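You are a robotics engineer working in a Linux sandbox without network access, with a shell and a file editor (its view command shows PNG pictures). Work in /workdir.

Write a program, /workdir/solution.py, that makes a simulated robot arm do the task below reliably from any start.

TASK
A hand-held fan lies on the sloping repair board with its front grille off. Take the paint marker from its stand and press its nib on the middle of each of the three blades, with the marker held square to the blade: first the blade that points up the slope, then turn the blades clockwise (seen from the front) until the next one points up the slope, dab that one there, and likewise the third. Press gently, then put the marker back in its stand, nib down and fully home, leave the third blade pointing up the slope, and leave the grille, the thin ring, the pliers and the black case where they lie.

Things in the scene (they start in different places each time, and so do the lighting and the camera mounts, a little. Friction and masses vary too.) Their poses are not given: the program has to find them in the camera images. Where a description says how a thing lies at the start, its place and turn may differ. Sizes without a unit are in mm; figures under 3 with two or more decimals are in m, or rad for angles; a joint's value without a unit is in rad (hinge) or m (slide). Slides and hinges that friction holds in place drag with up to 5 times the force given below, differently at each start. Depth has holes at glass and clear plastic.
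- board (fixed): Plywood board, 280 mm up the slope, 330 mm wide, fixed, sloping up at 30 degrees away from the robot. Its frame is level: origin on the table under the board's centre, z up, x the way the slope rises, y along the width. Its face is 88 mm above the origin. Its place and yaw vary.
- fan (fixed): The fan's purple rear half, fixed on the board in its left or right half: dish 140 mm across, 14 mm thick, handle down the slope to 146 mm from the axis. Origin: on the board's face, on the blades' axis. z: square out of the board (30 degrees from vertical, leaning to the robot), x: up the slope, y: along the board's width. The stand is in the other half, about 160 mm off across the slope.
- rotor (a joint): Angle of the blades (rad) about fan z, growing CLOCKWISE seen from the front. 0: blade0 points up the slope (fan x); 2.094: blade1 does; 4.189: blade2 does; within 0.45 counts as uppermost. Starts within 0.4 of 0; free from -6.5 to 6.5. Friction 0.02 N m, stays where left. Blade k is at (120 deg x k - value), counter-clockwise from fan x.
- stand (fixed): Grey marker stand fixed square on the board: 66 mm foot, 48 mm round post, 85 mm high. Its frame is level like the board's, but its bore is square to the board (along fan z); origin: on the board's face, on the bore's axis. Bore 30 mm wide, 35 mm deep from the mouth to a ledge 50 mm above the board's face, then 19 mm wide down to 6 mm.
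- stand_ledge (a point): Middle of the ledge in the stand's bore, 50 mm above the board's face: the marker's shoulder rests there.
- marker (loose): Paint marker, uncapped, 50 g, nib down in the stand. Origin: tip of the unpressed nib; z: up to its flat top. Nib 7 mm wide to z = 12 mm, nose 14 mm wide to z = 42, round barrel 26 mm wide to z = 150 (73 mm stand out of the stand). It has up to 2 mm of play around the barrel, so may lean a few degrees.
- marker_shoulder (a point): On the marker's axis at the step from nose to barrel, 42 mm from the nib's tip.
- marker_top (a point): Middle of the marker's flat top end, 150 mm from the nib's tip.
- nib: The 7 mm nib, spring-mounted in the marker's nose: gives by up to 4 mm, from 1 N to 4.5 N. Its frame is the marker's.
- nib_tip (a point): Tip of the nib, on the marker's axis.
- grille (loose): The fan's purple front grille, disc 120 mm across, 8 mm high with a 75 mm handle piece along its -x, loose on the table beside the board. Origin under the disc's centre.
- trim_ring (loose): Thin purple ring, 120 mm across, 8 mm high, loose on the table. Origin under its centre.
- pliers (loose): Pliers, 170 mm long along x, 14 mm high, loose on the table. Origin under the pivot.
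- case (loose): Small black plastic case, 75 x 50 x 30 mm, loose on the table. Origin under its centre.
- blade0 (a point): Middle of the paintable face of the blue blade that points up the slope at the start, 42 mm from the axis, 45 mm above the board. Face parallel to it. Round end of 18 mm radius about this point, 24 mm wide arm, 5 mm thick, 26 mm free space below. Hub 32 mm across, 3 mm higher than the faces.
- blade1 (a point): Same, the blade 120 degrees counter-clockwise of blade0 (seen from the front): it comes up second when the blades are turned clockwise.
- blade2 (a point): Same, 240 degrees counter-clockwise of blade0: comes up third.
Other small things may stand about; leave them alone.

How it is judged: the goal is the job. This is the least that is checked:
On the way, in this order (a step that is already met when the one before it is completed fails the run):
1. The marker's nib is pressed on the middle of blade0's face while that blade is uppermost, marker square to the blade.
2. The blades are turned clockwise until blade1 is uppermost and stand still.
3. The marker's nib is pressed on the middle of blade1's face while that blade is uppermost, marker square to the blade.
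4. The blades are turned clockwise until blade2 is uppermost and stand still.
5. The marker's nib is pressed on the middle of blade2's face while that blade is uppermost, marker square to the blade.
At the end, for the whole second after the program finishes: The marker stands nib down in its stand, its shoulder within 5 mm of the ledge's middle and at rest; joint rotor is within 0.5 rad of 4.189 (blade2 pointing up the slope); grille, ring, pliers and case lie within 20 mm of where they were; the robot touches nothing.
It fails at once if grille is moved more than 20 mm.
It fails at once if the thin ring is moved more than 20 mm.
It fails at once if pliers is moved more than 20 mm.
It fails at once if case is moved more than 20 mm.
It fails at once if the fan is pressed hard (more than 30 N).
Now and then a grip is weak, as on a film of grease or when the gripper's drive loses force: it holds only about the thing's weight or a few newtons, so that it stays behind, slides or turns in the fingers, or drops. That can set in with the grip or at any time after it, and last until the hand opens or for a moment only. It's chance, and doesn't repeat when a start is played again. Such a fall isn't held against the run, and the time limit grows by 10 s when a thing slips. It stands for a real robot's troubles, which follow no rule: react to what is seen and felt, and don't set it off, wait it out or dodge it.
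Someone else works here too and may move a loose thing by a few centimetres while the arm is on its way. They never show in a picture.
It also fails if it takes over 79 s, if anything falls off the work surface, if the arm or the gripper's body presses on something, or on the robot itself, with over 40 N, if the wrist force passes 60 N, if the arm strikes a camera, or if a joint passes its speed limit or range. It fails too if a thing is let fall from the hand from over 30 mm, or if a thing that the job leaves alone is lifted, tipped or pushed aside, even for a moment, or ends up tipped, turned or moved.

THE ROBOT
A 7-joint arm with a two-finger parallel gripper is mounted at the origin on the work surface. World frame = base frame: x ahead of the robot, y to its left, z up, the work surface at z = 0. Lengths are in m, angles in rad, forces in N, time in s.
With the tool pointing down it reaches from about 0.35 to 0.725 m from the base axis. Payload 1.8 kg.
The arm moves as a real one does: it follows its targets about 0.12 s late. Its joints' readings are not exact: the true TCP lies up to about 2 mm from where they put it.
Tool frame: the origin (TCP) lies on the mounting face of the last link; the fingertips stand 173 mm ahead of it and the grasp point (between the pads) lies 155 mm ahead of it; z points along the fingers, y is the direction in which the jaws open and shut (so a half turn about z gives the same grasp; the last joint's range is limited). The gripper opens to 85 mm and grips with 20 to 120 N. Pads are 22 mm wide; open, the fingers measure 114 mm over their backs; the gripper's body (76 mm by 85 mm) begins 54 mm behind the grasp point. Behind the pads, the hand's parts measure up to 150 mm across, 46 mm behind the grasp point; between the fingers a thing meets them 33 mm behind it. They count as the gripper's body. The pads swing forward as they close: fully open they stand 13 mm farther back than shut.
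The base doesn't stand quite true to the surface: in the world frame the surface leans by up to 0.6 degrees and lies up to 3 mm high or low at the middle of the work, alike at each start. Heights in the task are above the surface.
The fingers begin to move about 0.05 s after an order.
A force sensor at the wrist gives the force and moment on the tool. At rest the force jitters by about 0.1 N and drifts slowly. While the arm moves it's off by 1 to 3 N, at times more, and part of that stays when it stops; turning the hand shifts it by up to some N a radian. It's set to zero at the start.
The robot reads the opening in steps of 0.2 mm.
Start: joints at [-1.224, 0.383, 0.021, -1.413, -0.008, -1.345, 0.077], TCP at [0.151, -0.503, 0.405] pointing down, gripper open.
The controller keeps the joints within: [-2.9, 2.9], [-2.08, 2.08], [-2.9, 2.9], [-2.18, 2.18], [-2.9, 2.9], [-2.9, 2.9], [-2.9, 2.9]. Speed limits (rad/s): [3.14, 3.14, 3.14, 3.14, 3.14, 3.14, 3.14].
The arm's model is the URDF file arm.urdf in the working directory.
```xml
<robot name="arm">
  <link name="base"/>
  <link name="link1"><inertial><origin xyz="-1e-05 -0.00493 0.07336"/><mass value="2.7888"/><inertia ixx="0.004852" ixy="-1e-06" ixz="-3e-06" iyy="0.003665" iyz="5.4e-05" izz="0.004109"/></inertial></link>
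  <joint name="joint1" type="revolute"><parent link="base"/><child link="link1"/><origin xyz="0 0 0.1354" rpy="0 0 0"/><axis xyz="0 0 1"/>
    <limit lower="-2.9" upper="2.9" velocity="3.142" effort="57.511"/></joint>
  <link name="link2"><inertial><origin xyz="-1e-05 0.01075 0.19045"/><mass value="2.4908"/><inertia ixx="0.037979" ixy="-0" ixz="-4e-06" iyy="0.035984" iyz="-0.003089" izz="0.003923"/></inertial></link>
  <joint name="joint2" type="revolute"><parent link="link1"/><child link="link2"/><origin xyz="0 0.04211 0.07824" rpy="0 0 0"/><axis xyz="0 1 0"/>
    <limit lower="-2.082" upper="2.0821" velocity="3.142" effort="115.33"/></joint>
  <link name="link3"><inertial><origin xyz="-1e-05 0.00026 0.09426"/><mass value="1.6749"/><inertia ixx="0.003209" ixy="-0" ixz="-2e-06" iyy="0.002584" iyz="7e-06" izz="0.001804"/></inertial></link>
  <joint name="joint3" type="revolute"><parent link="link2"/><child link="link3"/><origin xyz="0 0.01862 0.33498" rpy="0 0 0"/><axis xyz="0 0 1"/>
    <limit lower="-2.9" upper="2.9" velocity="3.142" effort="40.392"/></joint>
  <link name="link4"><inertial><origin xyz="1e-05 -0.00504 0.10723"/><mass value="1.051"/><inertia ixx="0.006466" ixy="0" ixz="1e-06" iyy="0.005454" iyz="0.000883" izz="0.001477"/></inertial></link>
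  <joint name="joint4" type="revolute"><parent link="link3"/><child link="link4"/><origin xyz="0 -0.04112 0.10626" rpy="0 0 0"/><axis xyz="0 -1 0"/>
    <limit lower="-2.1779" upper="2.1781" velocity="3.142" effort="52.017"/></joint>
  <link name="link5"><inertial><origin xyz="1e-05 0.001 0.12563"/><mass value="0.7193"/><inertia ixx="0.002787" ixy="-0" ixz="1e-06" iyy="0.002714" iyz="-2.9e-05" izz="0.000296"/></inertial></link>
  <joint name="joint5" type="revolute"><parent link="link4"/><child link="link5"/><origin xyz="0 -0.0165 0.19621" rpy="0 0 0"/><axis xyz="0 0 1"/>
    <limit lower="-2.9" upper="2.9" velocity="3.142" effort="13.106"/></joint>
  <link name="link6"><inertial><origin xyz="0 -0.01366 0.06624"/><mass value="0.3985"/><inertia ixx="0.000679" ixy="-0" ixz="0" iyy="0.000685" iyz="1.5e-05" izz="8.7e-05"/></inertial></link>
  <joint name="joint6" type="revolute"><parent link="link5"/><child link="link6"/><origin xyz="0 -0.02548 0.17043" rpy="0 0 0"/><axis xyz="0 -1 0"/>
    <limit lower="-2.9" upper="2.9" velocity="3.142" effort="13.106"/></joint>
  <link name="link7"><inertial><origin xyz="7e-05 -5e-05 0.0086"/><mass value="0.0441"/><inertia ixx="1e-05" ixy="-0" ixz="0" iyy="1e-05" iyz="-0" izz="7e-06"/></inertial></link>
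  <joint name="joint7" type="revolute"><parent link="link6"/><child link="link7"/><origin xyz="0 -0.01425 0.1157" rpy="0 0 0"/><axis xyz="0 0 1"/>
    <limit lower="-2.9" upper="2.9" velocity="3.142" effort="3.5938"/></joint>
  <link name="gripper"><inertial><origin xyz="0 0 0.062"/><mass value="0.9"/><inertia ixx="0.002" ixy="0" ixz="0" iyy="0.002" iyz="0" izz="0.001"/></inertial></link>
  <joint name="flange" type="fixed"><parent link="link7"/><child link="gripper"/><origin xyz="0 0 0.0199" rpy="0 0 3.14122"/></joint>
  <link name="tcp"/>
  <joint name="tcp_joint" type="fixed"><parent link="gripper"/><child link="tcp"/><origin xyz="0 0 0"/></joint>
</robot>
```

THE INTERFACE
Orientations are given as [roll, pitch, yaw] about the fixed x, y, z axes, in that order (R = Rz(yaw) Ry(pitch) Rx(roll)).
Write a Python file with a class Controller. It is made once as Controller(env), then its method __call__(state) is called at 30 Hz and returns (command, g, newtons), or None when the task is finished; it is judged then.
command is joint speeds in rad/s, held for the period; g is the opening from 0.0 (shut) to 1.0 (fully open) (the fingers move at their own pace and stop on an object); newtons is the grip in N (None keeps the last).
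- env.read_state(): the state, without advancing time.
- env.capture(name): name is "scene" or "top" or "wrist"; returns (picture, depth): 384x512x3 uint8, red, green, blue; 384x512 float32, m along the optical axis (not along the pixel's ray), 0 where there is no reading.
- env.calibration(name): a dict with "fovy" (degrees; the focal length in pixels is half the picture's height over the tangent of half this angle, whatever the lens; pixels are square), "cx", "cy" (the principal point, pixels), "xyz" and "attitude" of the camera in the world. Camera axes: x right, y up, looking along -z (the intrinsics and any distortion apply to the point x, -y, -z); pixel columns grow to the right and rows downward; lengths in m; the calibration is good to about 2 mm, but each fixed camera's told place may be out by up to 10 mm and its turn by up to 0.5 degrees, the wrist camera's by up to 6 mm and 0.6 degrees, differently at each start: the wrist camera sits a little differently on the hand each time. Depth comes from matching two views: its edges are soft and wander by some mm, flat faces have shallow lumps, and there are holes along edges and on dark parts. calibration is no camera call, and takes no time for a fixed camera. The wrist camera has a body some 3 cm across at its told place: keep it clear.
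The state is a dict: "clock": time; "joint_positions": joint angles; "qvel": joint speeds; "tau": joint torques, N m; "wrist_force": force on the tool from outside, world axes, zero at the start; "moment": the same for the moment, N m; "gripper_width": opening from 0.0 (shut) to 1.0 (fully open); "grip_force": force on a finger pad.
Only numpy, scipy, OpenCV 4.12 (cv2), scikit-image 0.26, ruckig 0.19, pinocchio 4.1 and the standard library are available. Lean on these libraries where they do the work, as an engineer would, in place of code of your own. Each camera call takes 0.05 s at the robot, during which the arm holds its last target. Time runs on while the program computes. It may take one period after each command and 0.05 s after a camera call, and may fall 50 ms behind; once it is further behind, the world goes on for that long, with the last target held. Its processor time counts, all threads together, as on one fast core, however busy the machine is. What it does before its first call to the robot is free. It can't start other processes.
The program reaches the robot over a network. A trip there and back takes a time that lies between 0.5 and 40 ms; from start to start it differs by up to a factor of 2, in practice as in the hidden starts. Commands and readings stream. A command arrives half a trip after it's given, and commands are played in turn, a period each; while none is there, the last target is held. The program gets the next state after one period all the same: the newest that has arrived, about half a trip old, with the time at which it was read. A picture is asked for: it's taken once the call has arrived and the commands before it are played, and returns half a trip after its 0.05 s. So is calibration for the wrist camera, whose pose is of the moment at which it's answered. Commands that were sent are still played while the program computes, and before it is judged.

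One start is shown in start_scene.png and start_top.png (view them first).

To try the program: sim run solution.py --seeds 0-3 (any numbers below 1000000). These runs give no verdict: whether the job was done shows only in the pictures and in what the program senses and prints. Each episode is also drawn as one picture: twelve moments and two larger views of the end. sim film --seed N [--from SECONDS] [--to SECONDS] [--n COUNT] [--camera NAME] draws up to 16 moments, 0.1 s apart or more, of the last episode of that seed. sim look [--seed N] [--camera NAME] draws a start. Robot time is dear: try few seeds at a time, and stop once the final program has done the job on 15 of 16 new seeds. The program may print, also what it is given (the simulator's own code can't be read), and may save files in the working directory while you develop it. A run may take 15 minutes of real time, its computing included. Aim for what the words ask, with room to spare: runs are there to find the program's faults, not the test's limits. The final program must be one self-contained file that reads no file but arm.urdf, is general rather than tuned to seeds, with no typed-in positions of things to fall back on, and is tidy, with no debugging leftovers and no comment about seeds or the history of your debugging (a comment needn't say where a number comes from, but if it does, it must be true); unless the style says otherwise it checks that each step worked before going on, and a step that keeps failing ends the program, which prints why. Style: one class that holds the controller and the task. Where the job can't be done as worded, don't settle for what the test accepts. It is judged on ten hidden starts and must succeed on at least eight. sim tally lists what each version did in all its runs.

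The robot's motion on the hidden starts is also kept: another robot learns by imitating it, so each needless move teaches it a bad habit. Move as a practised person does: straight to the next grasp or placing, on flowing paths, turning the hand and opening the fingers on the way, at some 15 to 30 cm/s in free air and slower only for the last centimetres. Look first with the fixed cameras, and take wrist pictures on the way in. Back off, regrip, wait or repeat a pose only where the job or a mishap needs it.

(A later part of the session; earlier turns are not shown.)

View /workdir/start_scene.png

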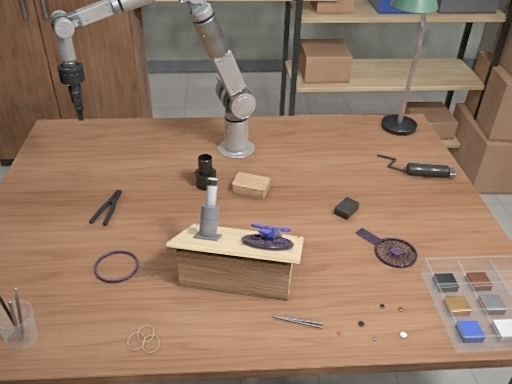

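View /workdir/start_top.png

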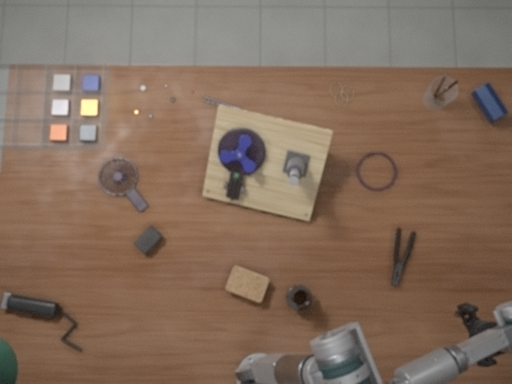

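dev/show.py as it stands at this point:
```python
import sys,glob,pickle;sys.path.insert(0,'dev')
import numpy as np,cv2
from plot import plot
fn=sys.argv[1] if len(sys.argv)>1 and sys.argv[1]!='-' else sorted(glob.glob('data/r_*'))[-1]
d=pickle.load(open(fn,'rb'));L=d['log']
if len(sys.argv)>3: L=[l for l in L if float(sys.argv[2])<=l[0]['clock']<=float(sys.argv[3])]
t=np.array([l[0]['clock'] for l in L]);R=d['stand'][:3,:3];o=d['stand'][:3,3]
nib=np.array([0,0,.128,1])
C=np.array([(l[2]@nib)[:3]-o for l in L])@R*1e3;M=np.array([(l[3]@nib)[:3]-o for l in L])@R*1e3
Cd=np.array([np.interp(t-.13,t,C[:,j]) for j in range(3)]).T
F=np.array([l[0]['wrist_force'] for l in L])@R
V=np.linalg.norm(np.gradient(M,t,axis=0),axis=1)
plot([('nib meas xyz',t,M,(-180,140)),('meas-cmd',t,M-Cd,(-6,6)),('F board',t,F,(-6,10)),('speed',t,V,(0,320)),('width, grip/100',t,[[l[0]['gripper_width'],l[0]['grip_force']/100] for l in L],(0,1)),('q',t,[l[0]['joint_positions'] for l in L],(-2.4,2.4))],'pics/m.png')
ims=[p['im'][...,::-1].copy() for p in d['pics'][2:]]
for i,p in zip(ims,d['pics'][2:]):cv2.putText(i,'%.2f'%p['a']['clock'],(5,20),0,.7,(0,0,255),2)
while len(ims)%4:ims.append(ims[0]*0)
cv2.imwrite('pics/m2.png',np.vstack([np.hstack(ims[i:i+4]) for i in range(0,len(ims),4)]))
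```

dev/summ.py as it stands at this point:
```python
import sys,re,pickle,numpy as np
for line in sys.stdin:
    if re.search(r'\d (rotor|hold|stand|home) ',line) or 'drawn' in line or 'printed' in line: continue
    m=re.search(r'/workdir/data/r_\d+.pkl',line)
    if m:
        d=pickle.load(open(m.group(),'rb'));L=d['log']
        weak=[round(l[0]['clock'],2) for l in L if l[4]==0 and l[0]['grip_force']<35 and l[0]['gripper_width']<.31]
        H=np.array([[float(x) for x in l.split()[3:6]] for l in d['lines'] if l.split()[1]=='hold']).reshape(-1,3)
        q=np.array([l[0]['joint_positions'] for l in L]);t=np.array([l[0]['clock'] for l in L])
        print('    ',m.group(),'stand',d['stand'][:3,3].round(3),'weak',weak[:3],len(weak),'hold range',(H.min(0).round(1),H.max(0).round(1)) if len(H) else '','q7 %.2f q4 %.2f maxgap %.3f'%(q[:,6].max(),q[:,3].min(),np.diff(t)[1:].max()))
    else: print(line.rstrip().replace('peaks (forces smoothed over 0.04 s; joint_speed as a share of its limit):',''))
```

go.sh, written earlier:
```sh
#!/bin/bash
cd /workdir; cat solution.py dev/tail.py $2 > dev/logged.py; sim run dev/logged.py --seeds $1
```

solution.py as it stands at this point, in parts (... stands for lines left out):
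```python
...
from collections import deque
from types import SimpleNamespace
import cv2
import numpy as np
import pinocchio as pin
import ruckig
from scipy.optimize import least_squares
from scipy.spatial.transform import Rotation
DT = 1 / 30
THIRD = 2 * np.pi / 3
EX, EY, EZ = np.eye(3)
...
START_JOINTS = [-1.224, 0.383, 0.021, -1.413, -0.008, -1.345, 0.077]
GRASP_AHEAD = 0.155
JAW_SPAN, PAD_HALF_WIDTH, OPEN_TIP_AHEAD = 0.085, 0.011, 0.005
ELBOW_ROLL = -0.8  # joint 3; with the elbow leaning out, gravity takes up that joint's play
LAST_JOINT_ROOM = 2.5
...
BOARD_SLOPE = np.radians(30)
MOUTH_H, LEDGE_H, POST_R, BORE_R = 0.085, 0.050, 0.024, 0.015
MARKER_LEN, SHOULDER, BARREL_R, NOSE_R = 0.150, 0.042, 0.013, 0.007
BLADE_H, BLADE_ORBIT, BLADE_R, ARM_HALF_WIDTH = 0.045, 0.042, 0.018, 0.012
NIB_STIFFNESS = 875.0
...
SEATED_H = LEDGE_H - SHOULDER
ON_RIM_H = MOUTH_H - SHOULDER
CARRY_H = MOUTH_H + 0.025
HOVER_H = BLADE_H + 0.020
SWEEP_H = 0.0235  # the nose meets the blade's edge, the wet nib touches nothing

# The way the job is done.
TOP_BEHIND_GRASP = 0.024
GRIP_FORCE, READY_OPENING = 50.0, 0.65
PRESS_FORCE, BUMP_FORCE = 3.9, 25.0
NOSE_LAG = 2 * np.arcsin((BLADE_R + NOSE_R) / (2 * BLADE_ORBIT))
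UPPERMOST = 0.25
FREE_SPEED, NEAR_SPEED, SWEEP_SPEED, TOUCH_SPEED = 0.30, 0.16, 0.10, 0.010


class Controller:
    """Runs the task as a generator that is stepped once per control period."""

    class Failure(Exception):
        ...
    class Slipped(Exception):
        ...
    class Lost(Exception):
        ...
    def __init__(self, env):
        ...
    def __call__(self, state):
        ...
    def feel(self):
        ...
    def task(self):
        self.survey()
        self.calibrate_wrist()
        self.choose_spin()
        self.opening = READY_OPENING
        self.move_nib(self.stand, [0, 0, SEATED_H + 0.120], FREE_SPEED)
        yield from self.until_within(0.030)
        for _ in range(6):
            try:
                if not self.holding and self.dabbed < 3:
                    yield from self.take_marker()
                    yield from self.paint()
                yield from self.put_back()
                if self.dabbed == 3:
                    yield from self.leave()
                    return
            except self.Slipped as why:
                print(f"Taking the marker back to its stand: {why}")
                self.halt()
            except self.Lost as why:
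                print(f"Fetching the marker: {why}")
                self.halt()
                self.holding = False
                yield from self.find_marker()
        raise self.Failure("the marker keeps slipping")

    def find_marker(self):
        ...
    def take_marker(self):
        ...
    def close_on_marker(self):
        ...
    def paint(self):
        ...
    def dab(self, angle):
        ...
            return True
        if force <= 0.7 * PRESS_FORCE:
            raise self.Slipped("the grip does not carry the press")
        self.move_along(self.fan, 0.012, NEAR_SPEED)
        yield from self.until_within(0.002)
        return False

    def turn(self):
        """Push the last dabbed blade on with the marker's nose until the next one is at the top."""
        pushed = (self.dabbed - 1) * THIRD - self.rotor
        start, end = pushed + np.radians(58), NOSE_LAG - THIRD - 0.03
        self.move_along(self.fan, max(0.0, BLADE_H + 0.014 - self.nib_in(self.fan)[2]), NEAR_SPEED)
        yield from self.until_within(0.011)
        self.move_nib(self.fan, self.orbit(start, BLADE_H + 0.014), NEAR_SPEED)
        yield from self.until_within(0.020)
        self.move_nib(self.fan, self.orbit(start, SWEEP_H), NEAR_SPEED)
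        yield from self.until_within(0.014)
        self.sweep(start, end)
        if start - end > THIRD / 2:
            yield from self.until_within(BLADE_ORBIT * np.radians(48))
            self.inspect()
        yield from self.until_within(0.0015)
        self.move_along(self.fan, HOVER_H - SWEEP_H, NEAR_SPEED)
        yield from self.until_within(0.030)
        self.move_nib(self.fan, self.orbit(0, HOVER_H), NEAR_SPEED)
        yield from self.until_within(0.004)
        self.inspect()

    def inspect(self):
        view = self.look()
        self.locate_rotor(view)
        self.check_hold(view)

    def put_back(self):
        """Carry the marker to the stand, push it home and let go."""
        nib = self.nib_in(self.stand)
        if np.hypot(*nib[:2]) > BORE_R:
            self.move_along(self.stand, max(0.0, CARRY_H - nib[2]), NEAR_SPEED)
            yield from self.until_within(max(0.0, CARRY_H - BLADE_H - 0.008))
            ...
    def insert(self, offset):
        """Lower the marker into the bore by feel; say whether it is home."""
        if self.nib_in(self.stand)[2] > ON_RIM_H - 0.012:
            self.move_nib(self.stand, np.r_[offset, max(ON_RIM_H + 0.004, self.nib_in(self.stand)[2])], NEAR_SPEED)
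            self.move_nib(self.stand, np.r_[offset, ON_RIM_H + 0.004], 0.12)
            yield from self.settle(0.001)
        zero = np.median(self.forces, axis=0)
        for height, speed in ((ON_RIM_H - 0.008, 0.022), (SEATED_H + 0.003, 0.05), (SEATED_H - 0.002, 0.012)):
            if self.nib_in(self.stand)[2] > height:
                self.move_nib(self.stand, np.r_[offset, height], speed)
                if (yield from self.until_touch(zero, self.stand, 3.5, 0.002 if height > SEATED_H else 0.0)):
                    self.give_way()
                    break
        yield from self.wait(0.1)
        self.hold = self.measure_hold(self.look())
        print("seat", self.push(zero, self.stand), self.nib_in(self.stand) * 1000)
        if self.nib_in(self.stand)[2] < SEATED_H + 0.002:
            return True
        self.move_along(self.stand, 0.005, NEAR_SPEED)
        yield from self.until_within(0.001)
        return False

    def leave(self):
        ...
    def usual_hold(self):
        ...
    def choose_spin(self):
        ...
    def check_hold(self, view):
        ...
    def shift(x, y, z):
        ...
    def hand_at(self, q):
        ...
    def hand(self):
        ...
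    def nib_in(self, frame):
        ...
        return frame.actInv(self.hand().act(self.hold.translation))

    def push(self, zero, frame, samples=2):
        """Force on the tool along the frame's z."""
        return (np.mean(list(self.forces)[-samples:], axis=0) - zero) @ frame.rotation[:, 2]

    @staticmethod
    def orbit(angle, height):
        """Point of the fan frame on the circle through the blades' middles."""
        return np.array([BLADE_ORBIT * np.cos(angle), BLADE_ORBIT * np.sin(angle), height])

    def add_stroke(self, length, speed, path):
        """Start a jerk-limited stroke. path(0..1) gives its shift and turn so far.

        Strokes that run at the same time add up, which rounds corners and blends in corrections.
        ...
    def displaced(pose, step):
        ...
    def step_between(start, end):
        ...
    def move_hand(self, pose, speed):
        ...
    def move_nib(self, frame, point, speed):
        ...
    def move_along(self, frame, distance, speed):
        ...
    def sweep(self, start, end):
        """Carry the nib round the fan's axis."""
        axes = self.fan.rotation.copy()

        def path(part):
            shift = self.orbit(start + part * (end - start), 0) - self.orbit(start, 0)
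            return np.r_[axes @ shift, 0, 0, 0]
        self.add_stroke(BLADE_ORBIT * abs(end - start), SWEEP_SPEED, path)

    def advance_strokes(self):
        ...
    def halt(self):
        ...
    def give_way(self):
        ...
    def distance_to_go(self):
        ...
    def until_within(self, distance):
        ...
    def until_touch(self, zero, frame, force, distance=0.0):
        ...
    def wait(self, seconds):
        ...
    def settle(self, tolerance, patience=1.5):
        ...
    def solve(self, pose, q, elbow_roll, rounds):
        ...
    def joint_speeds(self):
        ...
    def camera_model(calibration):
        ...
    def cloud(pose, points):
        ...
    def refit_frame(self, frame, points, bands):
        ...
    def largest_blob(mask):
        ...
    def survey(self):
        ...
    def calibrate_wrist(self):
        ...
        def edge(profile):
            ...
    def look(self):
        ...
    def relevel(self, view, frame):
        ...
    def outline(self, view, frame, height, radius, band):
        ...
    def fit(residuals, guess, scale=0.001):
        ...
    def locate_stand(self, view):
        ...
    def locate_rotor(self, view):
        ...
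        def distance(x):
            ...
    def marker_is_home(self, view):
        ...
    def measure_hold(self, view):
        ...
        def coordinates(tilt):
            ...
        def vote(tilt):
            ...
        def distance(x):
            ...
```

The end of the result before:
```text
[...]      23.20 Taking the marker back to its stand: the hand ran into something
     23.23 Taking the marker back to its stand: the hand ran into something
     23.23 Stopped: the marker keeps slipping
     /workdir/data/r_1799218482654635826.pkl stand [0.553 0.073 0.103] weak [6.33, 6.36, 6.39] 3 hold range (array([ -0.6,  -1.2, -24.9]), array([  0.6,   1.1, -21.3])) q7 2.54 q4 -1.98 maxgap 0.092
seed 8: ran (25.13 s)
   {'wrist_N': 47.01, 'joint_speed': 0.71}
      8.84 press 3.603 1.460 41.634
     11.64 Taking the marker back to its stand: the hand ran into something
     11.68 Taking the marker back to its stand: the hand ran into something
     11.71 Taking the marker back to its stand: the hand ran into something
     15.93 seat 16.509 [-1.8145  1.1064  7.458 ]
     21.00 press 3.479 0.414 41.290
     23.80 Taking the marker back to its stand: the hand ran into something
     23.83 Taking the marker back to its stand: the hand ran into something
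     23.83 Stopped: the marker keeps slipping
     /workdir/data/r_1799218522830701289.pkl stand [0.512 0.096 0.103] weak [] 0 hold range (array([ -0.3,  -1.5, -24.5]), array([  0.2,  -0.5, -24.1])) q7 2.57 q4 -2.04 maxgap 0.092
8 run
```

```bash
cd /workdir; python3 dev/show.py data/r_1799218445341731488.pkl 8 13; python3 - <<'E'
import pickle,numpy as np
np.set_printoptions(precision=1,suppress=True)
d=pickle.load(open('/workdir/data/r_1799218445341731488.pkl','rb'));print('\n'.join(d['lines'][:16]))
F=np.linalg.inv(d['fan'])
for l in d['log']:
    if 10.3<l[0]['clock']<11.4:print(round(l[0]['clock'],2),(F@l[2]@[0,0,.126,1])[:3]*1e3,(F@l[3]@[0,0,.126,1])[:3]*1e3,F[:3,:3]@l[0]['wrist_force'],(l[3][:3,:3].T@l[0]['moment']).round(1))
E
```

View /workdir/pics/m2.png

```text
  2.70 stand 153 [ 1.8538 -1.4207  3.137 ] 0.410 [0.5404 0.0086 0.1004]
  4.29 stand 282 [ 1.5852 -0.8542  3.6822] 0.383 [0.5409 0.0077 0.1025]
  5.34 hold 1681 0.035 -0.834 -25.840 0.188
  6.59 rotor 377 [-0.5171  4.2072 -0.0048] 0.742
  6.59 hold 1674 0.018 -0.883 -25.753 0.177
  8.21 rotor 432 [ 0.4775 -0.2227 -0.006 ] 0.569
  8.21 hold 1674 0.024 -0.850 -25.837 0.178
  8.21 press 3.496 0.738 42.496
 10.22 rotor 363 [-0.2382 -0.0759  0.7483] 0.549
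 10.22 hold 1668 -0.434 -0.890 -25.732 0.177
 11.01 Taking the marker back to its stand: the hand ran into something
 11.04 Taking the marker back to its stand: the hand ran into something
 11.07 Taking the marker back to its stand: the hand ran into something
 11.11 Taking the marker back to its stand: the hand ran into something
 12.38 hold 1666 -0.082 -0.799 -25.793 0.169
 15.93 hold 1546 -0.068 -0.855 -25.919 0.189
10.31 [ 27.8 -32.1  21.8] [ 36.2 -22.4  22.3] [ 0.5  2.8 -0.4] [-0.  -0.7  0. ]
10.34 [ 25.2 -34.2  21.8] [ 34.2 -25.8  22.2] [0.9 2.2 0.8] [-0.  -0.6  0. ]
10.38 [ 22.5 -36.1  21.8] [ 33.  -28.3  22. ] [ 2.   2.8 -0.9] [-0.1 -0.3  0. ]
10.41 [ 19.6 -37.8  21.8] [ 31.8 -31.6  21.9] [ 1.5  1.6 -0.5] [ 0.1 -0.3  0. ]
10.44 [ 16.6 -39.2  21.8] [ 31.2 -33.9  21.8] [1.1 2.  0.2] [ 0.2 -0.3  0. ]
10.47 [ 13.6 -40.4  21.8] [ 30.  -36.3  21.9] [2.8 1.9 0. ] [ 0.3 -0.4  0. ]
10.51 [ 10.8 -41.2  21.8] [ 27.3 -39.3  21.8] [1.3 0.3 1.1] [ 0.2 -0.3  0. ]
10.54 [  8.2 -41.8  21.8] [ 24.5 -41.7  21.6] [ 2.   0.7 -0.4] [ 0.2 -0.2  0. ]
10.57 [  6.  -42.2  21.8] [ 22.1 -44.4  21.4] [ 1.6  0.6 -0.7] [ 0.2 -0.1  0. ]
10.61 [  4.4 -42.4  21.8] [ 19.3 -47.9  21.5] [ 3.1  0.4 -1.2] [ 0.2  0.  -0. ]
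10.64 [  3.3 -42.5  21.8] [ 15.5 -51.1  21.6] [ 1.9 -0.7 -0.8] [ 0.3  0.4 -0. ]
10.68 [  2.6 -42.5  21.8] [ 12.7 -52.9  21.4] [ 1.7 -2.3 -0.9] [0.3 0.5 0. ]
10.71 [  2.3 -42.5  22. ] [  9.7 -52.4  21.3] [ 0.5 -0.9 -0.6] [0.2 0.5 0. ]
10.74 [  2.2 -42.5  22.3] [  7.9 -52.3  21.3] [ 1.8 -1.4 -0.8] [0.2 0.6 0. ]
10.78 [  2.2 -42.6  23. ] [  6.8 -52.2  21.4] [ 2.4 -2.6 -1.3] [0.3 0.6 0. ]
10.81 [  2.2 -42.6  24.1] [  5.8 -51.8  21.5] [ 2.2 -2.3 -1. ] [0.3 0.7 0. ]
10.84 [  2.2 -42.6  25.8] [  4.9 -51.5  21.6] [ 1.9 -2.8 -1.3] [0.2 0.8 0. ]
10.88 [  2.2 -42.6  28.1] [  4.1 -50.6  21.9] [ 2.1 -3.3 -1.2] [0.3 0.6 0. ]
10.91 [  2.2 -42.6  30.9] [  3.6 -48.3  22.7] [ 0.9 -1.9 -0.4] [0.2 0.4 0. ]
10.94 [  2.2 -42.6  34. ] [  3.4 -45.7  23.8] [ 2.  -0.3 -0.9] [0.2 0.2 0. ]
10.97 [  2.2 -42.5  37.4] [  3.  -44.6  25.2] [  4.    0.1 -12.1] [0.5 0.3 0. ]
11.01 [  3.7 -43.   26.4] [  0.3 -44.8  26.1] [  3.6  -1.1 -26.3] [0.5 0.2 0. ]
11.04 [  3.7 -43.   26.5] [ -3.7 -44.6  27.1] [  3.2  -0.4 -40.7] [0.5 0.2 0. ]
11.07 [  3.7 -43.   26.5] [ -7.4 -44.1  27.5] [  1.3   1.2 -47.1] [0.5 0.1 0. ]
11.11 [  3.7 -43.   26.5] [ -7.7 -44.6  26.8] [  0.2   0.6 -31.4] [ 0.  0. -0.]
11.14 [  3.7 -43.   26.6] [ -6.7 -45.2  26. ] [  0.2   0.3 -16.1] [-0.2  0.2  0. ]
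11.18 [  3.7 -43.   27. ] [ -5.4 -45.4  26. ] [-0.6 -0.3 -0.6] [-0.4  0.1  0. ]
11.21 [  3.7 -43.   27.7] [ -3.5 -44.3  26.2] [ 0.6 -0.3 -1.2] [-0.3  0.   0. ]
11.24 [  3.7 -43.   28.8] [ -2.8 -43.2  26.3] [ 0.3  0.2 -1.3] [-0.3  0.   0. ]
11.28 [  3.7 -43.   30.5] [ -2.3 -42.5  26.5] [-0.5  0.6 -0.8] [-0.4 -0.   0. ]
11.31 [  3.7 -43.   32.8] [ -1.7 -42.3  26.7] [-0.6  0.5 -0.8] [-0.4  0.   0. ]
11.34 [  3.7 -43.   35.8] [ -0.9 -42.4  27. ] [-0.1 -0.4 -1.4] [-0.4  0.   0. ]
11.38 [  3.7 -43.   39.5] [ -0.4 -42.3  27.9] [-0.6  0.4 -1.6] [-0.4 -0.  -0. ]
```

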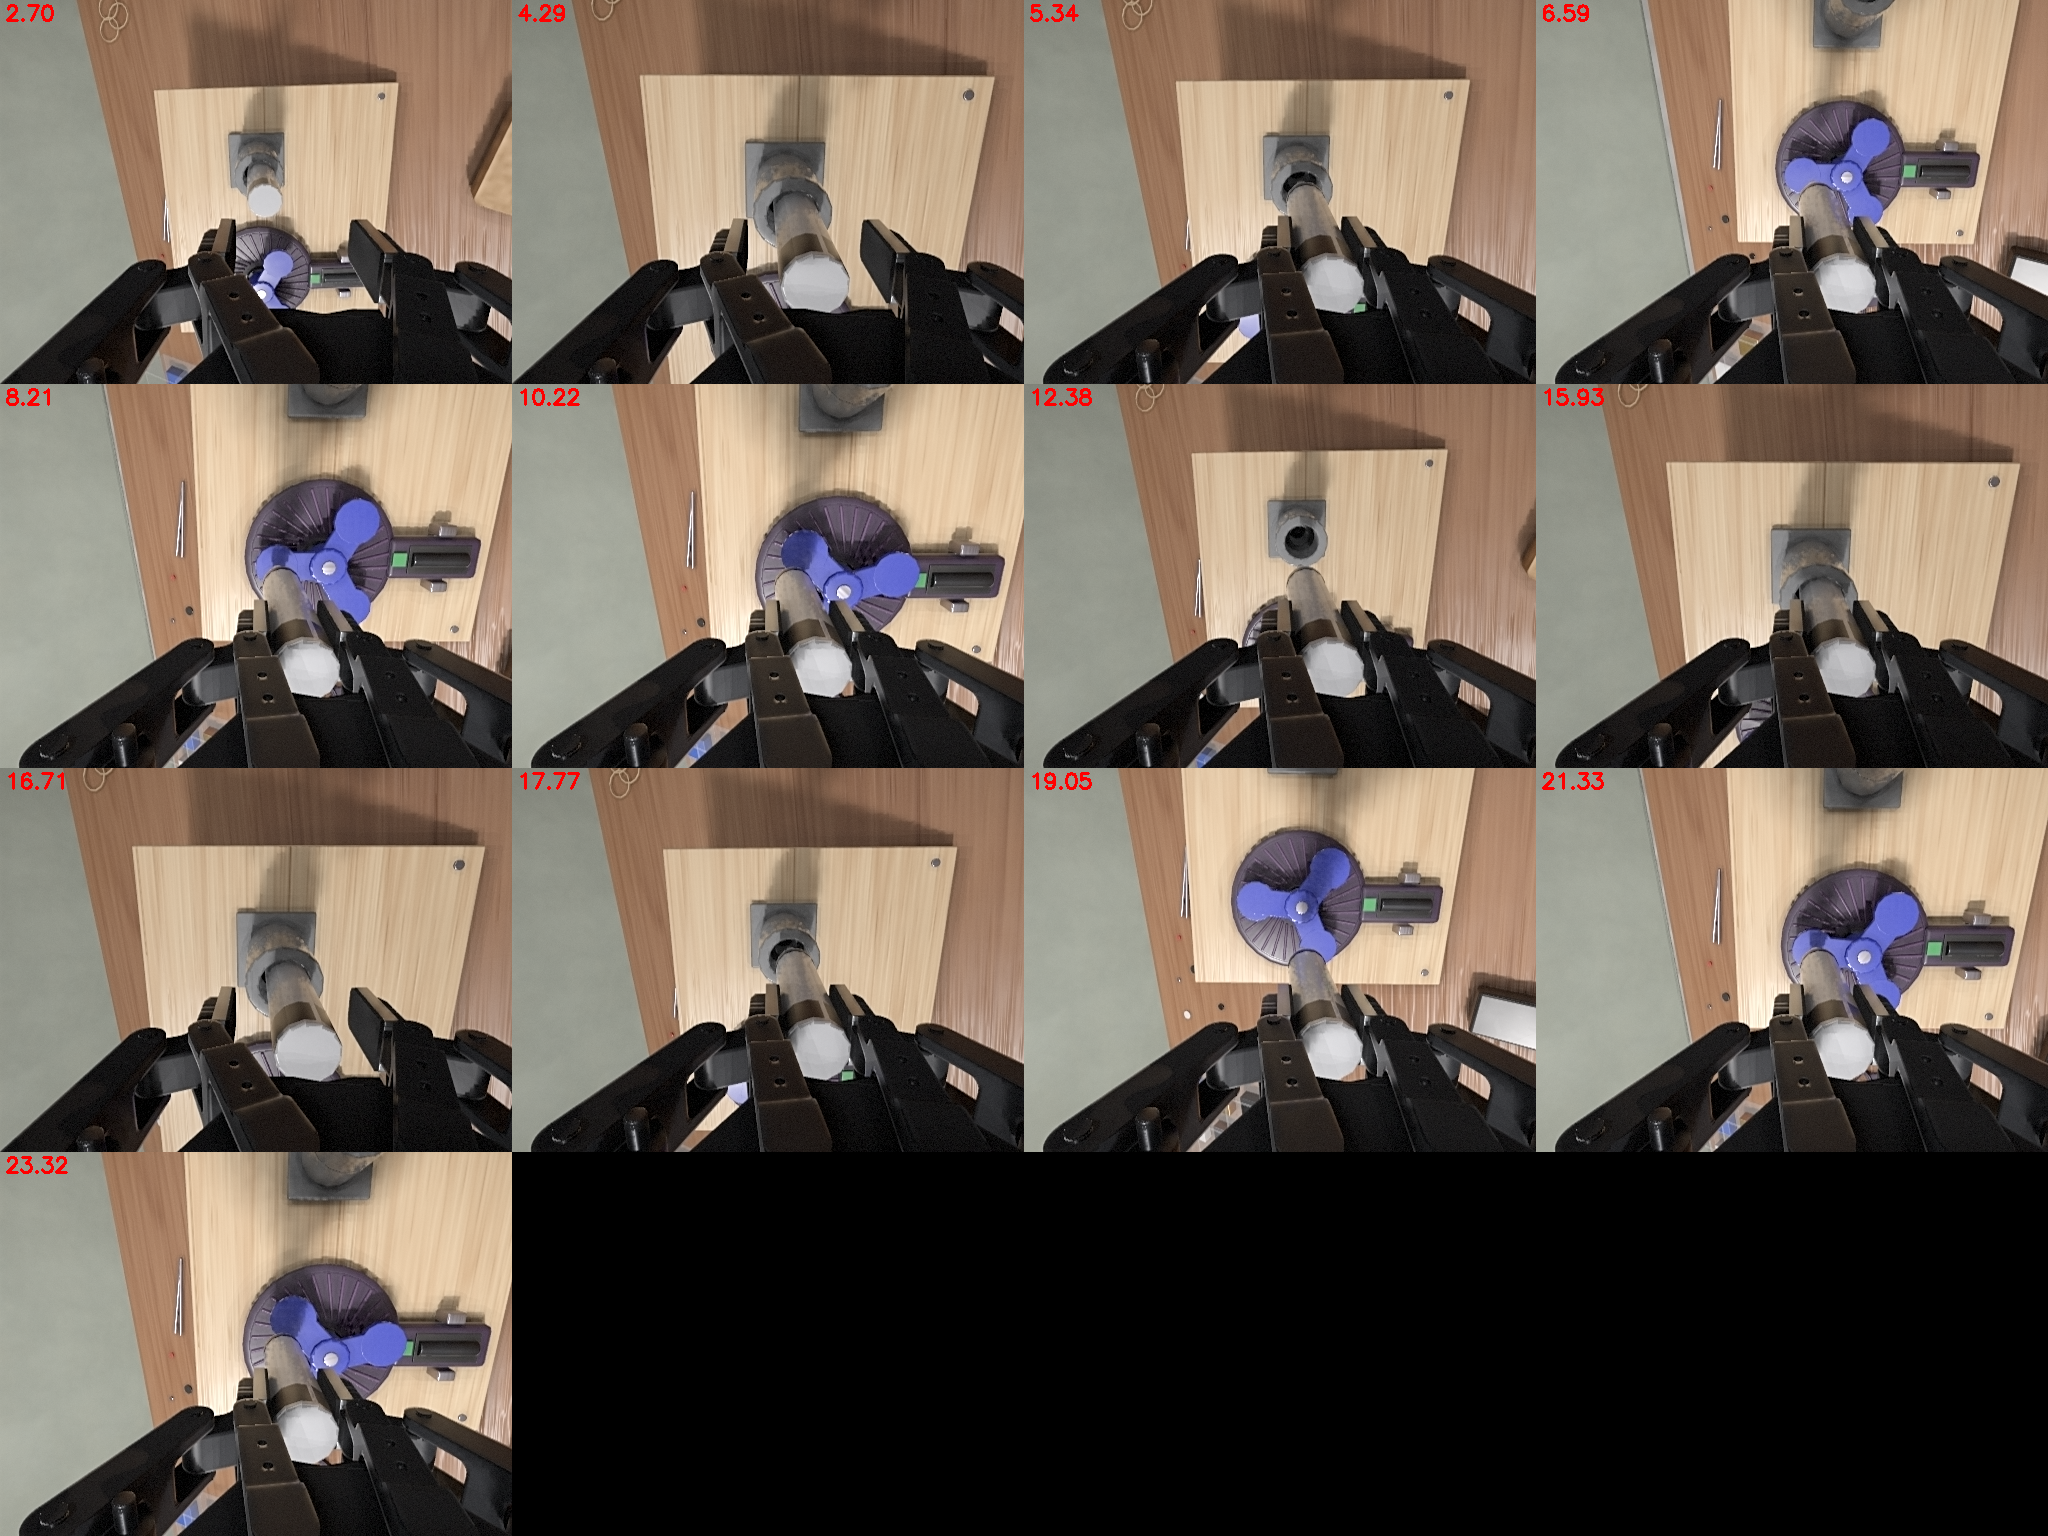

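```bash
cd /workdir; python3 - <<'E'
s=open('solution.py').read()
def rep(a,b):
    global s
    assert a in s,a
    s=s.replace(a,b)
rep('''NOSE_LAG = 2 * np.arcsin((BLADE_R + NOSE_R) / (2 * BLADE_ORBIT))''','''SWEEP_ORBIT = 0.037
NOSE_LAG = np.arccos((BLADE_ORBIT ** 2 + SWEEP_ORBIT ** 2 - (BLADE_R + NOSE_R) ** 2) / (2 * BLADE_ORBIT * SWEEP_ORBIT))''')
rep('3.9, 25.0','3.9, 15.0');rep('0.30, 0.16, 0.10, 0.010','0.30, 0.16, 0.075, 0.010')
a=s.index('    def turn(self)');b=s.index('    def inspect')
s=s[:a]+'''    def turn(self):
        """Push the last dabbed blade on with the marker's nose until the next one is at the top."""
        start, end = (self.dabbed - 0.5) * THIRD - self.rotor, NOSE_LAG - THIRD - 0.03
        self.move_along(self.fan, max(0.0, BLADE_H + 0.014 - self.nib_in(self.fan)[2]), NEAR_SPEED)
        yield from self.until_within(0.011)
        self.move_nib(self.fan, self.orbit(start, BLADE_H + 0.014, SWEEP_ORBIT), NEAR_SPEED)
        yield from self.until_within(0.016)
        self.move_nib(self.fan, self.orbit(start, SWEEP_H, SWEEP_ORBIT), NEAR_SPEED)
        yield from self.until_within(0.010)
        self.sweep(start, end)
        if start - end > THIRD / 2:
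            yield from self.until_within(SWEEP_ORBIT * np.radians(48))
            self.inspect()
        yield from self.until_within(0.0005)
        yield from self.rise_from_gap(-THIRD / 2, HOVER_H)
        self.move_nib(self.fan, self.orbit(0, HOVER_H), NEAR_SPEED)
        yield from self.until_within(0.004)
        self.inspect()

    def rise_from_gap(self, angle, height):
        """Lift the nose out of the gap at this angle. It catches if it rises while touching a blade."""
        self.move_nib(self.fan, self.orbit(angle, SWEEP_H, SWEEP_ORBIT), NEAR_SPEED)
        yield from self.until_within(0.007)
        self.move_along(self.fan, height - SWEEP_H, NEAR_SPEED)
        yield from self.until_within(height - BLADE_H + 0.002)

'''+s[b:]
rep('''    def orbit(angle, height):
        """Point of the fan frame on the circle through the blades' middles."""
        return np.array([BLADE_ORBIT * np.cos(angle), BLADE_ORBIT * np.sin(angle), height])''','''    def orbit(angle, height, radius=BLADE_ORBIT):
        """Point of the fan frame, at an angle counter-clockwise from the top."""
        return np.array([radius * np.cos(angle), radius * np.sin(angle), height])''')
rep("self.orbit(start + part * (end - start), 0) - self.orbit(start, 0)","self.orbit(start + part * (end - start), 0, SWEEP_ORBIT) - self.orbit(start, 0, SWEEP_ORBIT)")
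rep("self.add_stroke(BLADE_ORBIT * abs","self.add_stroke(SWEEP_ORBIT * abs")
rep('''                print(f"Taking the marker back to its stand: {why}")
                self.halt()
''','''                print(f"Taking the marker back to its stand: {why}")
                self.halt()
                yield from self.wait(0.2)
''')
rep("(SEATED_H + 0.003, 0.05), (SEATED_H - 0.002, 0.012)","(SEATED_H + 0.004, 0.05), (SEATED_H - 0.0005, 0.012)")
rep("0.002 if height > SEATED_H else 0.0","0.001 if height > SEATED_H else 0.0")
open('solution.py','w').write(s)
E
dev/go.sh 5-8 | python3 dev/summ.py; python3 dev/show.py
```

View /workdir/pics/m.png

```text
seed 5: ran (27.85 s)
   {'wrist_N': 12.24, 'joint_speed': 0.71}
      8.21 press 3.496 0.738 42.496
     14.19 press 4.082 1.527 42.005
     20.18 press 3.899 1.069 42.485
     25.28 seat 12.862 [-1.8761  0.1031  8.2468]
     26.50 Done: three blades dabbed, marker home
     /workdir/data/r_1799218749336192118.pkl stand [0.541 0.008 0.102] weak [] 0 hold range (array([ -0.6,  -0.9, -25.9]), array([  0.1,  -0.8, -25.7])) q7 2.48 q4 -1.99 maxgap 0.092
seed 6: ran (26.88 s)
   {'wrist_N': 8.61, 'joint_speed': 0.61}
      8.28 press 3.085 0.901 43.499
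     14.06 press 3.561 0.855 42.075
     19.72 press 4.133 1.021 42.027
     24.32 seat 9.250 [-0.3619  0.0132  8.377 ]
     25.53 Done: three blades dabbed, marker home
     /workdir/data/r_1799218759843878207.pkl stand [ 0.551 -0.047  0.104] weak [7.67] 1 hold range (array([ -0.2,  -0.3, -27.9]), array([  0.6,  -0.2, -25.4])) q7 2.21 q4 -1.95 maxgap 0.092
seed 7: ran (27.15 s, 0.05 s of it while the program computed)
   {'wrist_N': 8.05, 'joint_speed': 0.71}
      8.31 press 3.688 1.398 41.946
     13.82 press 3.722 0.130 42.263
     19.64 press 4.855 0.404 40.986
     24.08 seat 8.478 [-0.5006 -0.052   8.1995]
     25.30 Fetching the marker: it is not home in its stand
     25.75 Stopped: dropped
     /workdir/data/r_1799218749521734794.pkl stand [0.553 0.074 0.103] weak [] 0 hold range (array([ -0.5,   1. , -25. ]), array([  0. ,   1.1, -24.9])) q7 2.54 q4 -1.98 maxgap 0.092
seed 8: ran (27.92 s)
   {'wrist_N': 8.5, 'joint_speed': 0.71}
      8.84 press 3.603 1.460 41.634
     14.57 press 3.413 2.060 41.977
     20.65 press 4.163 0.947 40.567
     25.35 seat 8.923 [-1.8121  1.0298  7.4478]
     26.57 Done: three blades dabbed, marker home
     /workdir/data/r_1799218757809696402.pkl stand [0.512 0.096 0.103] weak [] 0 hold range (array([ -0.4,  -0.7, -24.2]), array([  0.2,  -0.6, -24.1])) q7 2.57 q4 -2.04 maxgap 0.092
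4 run
```

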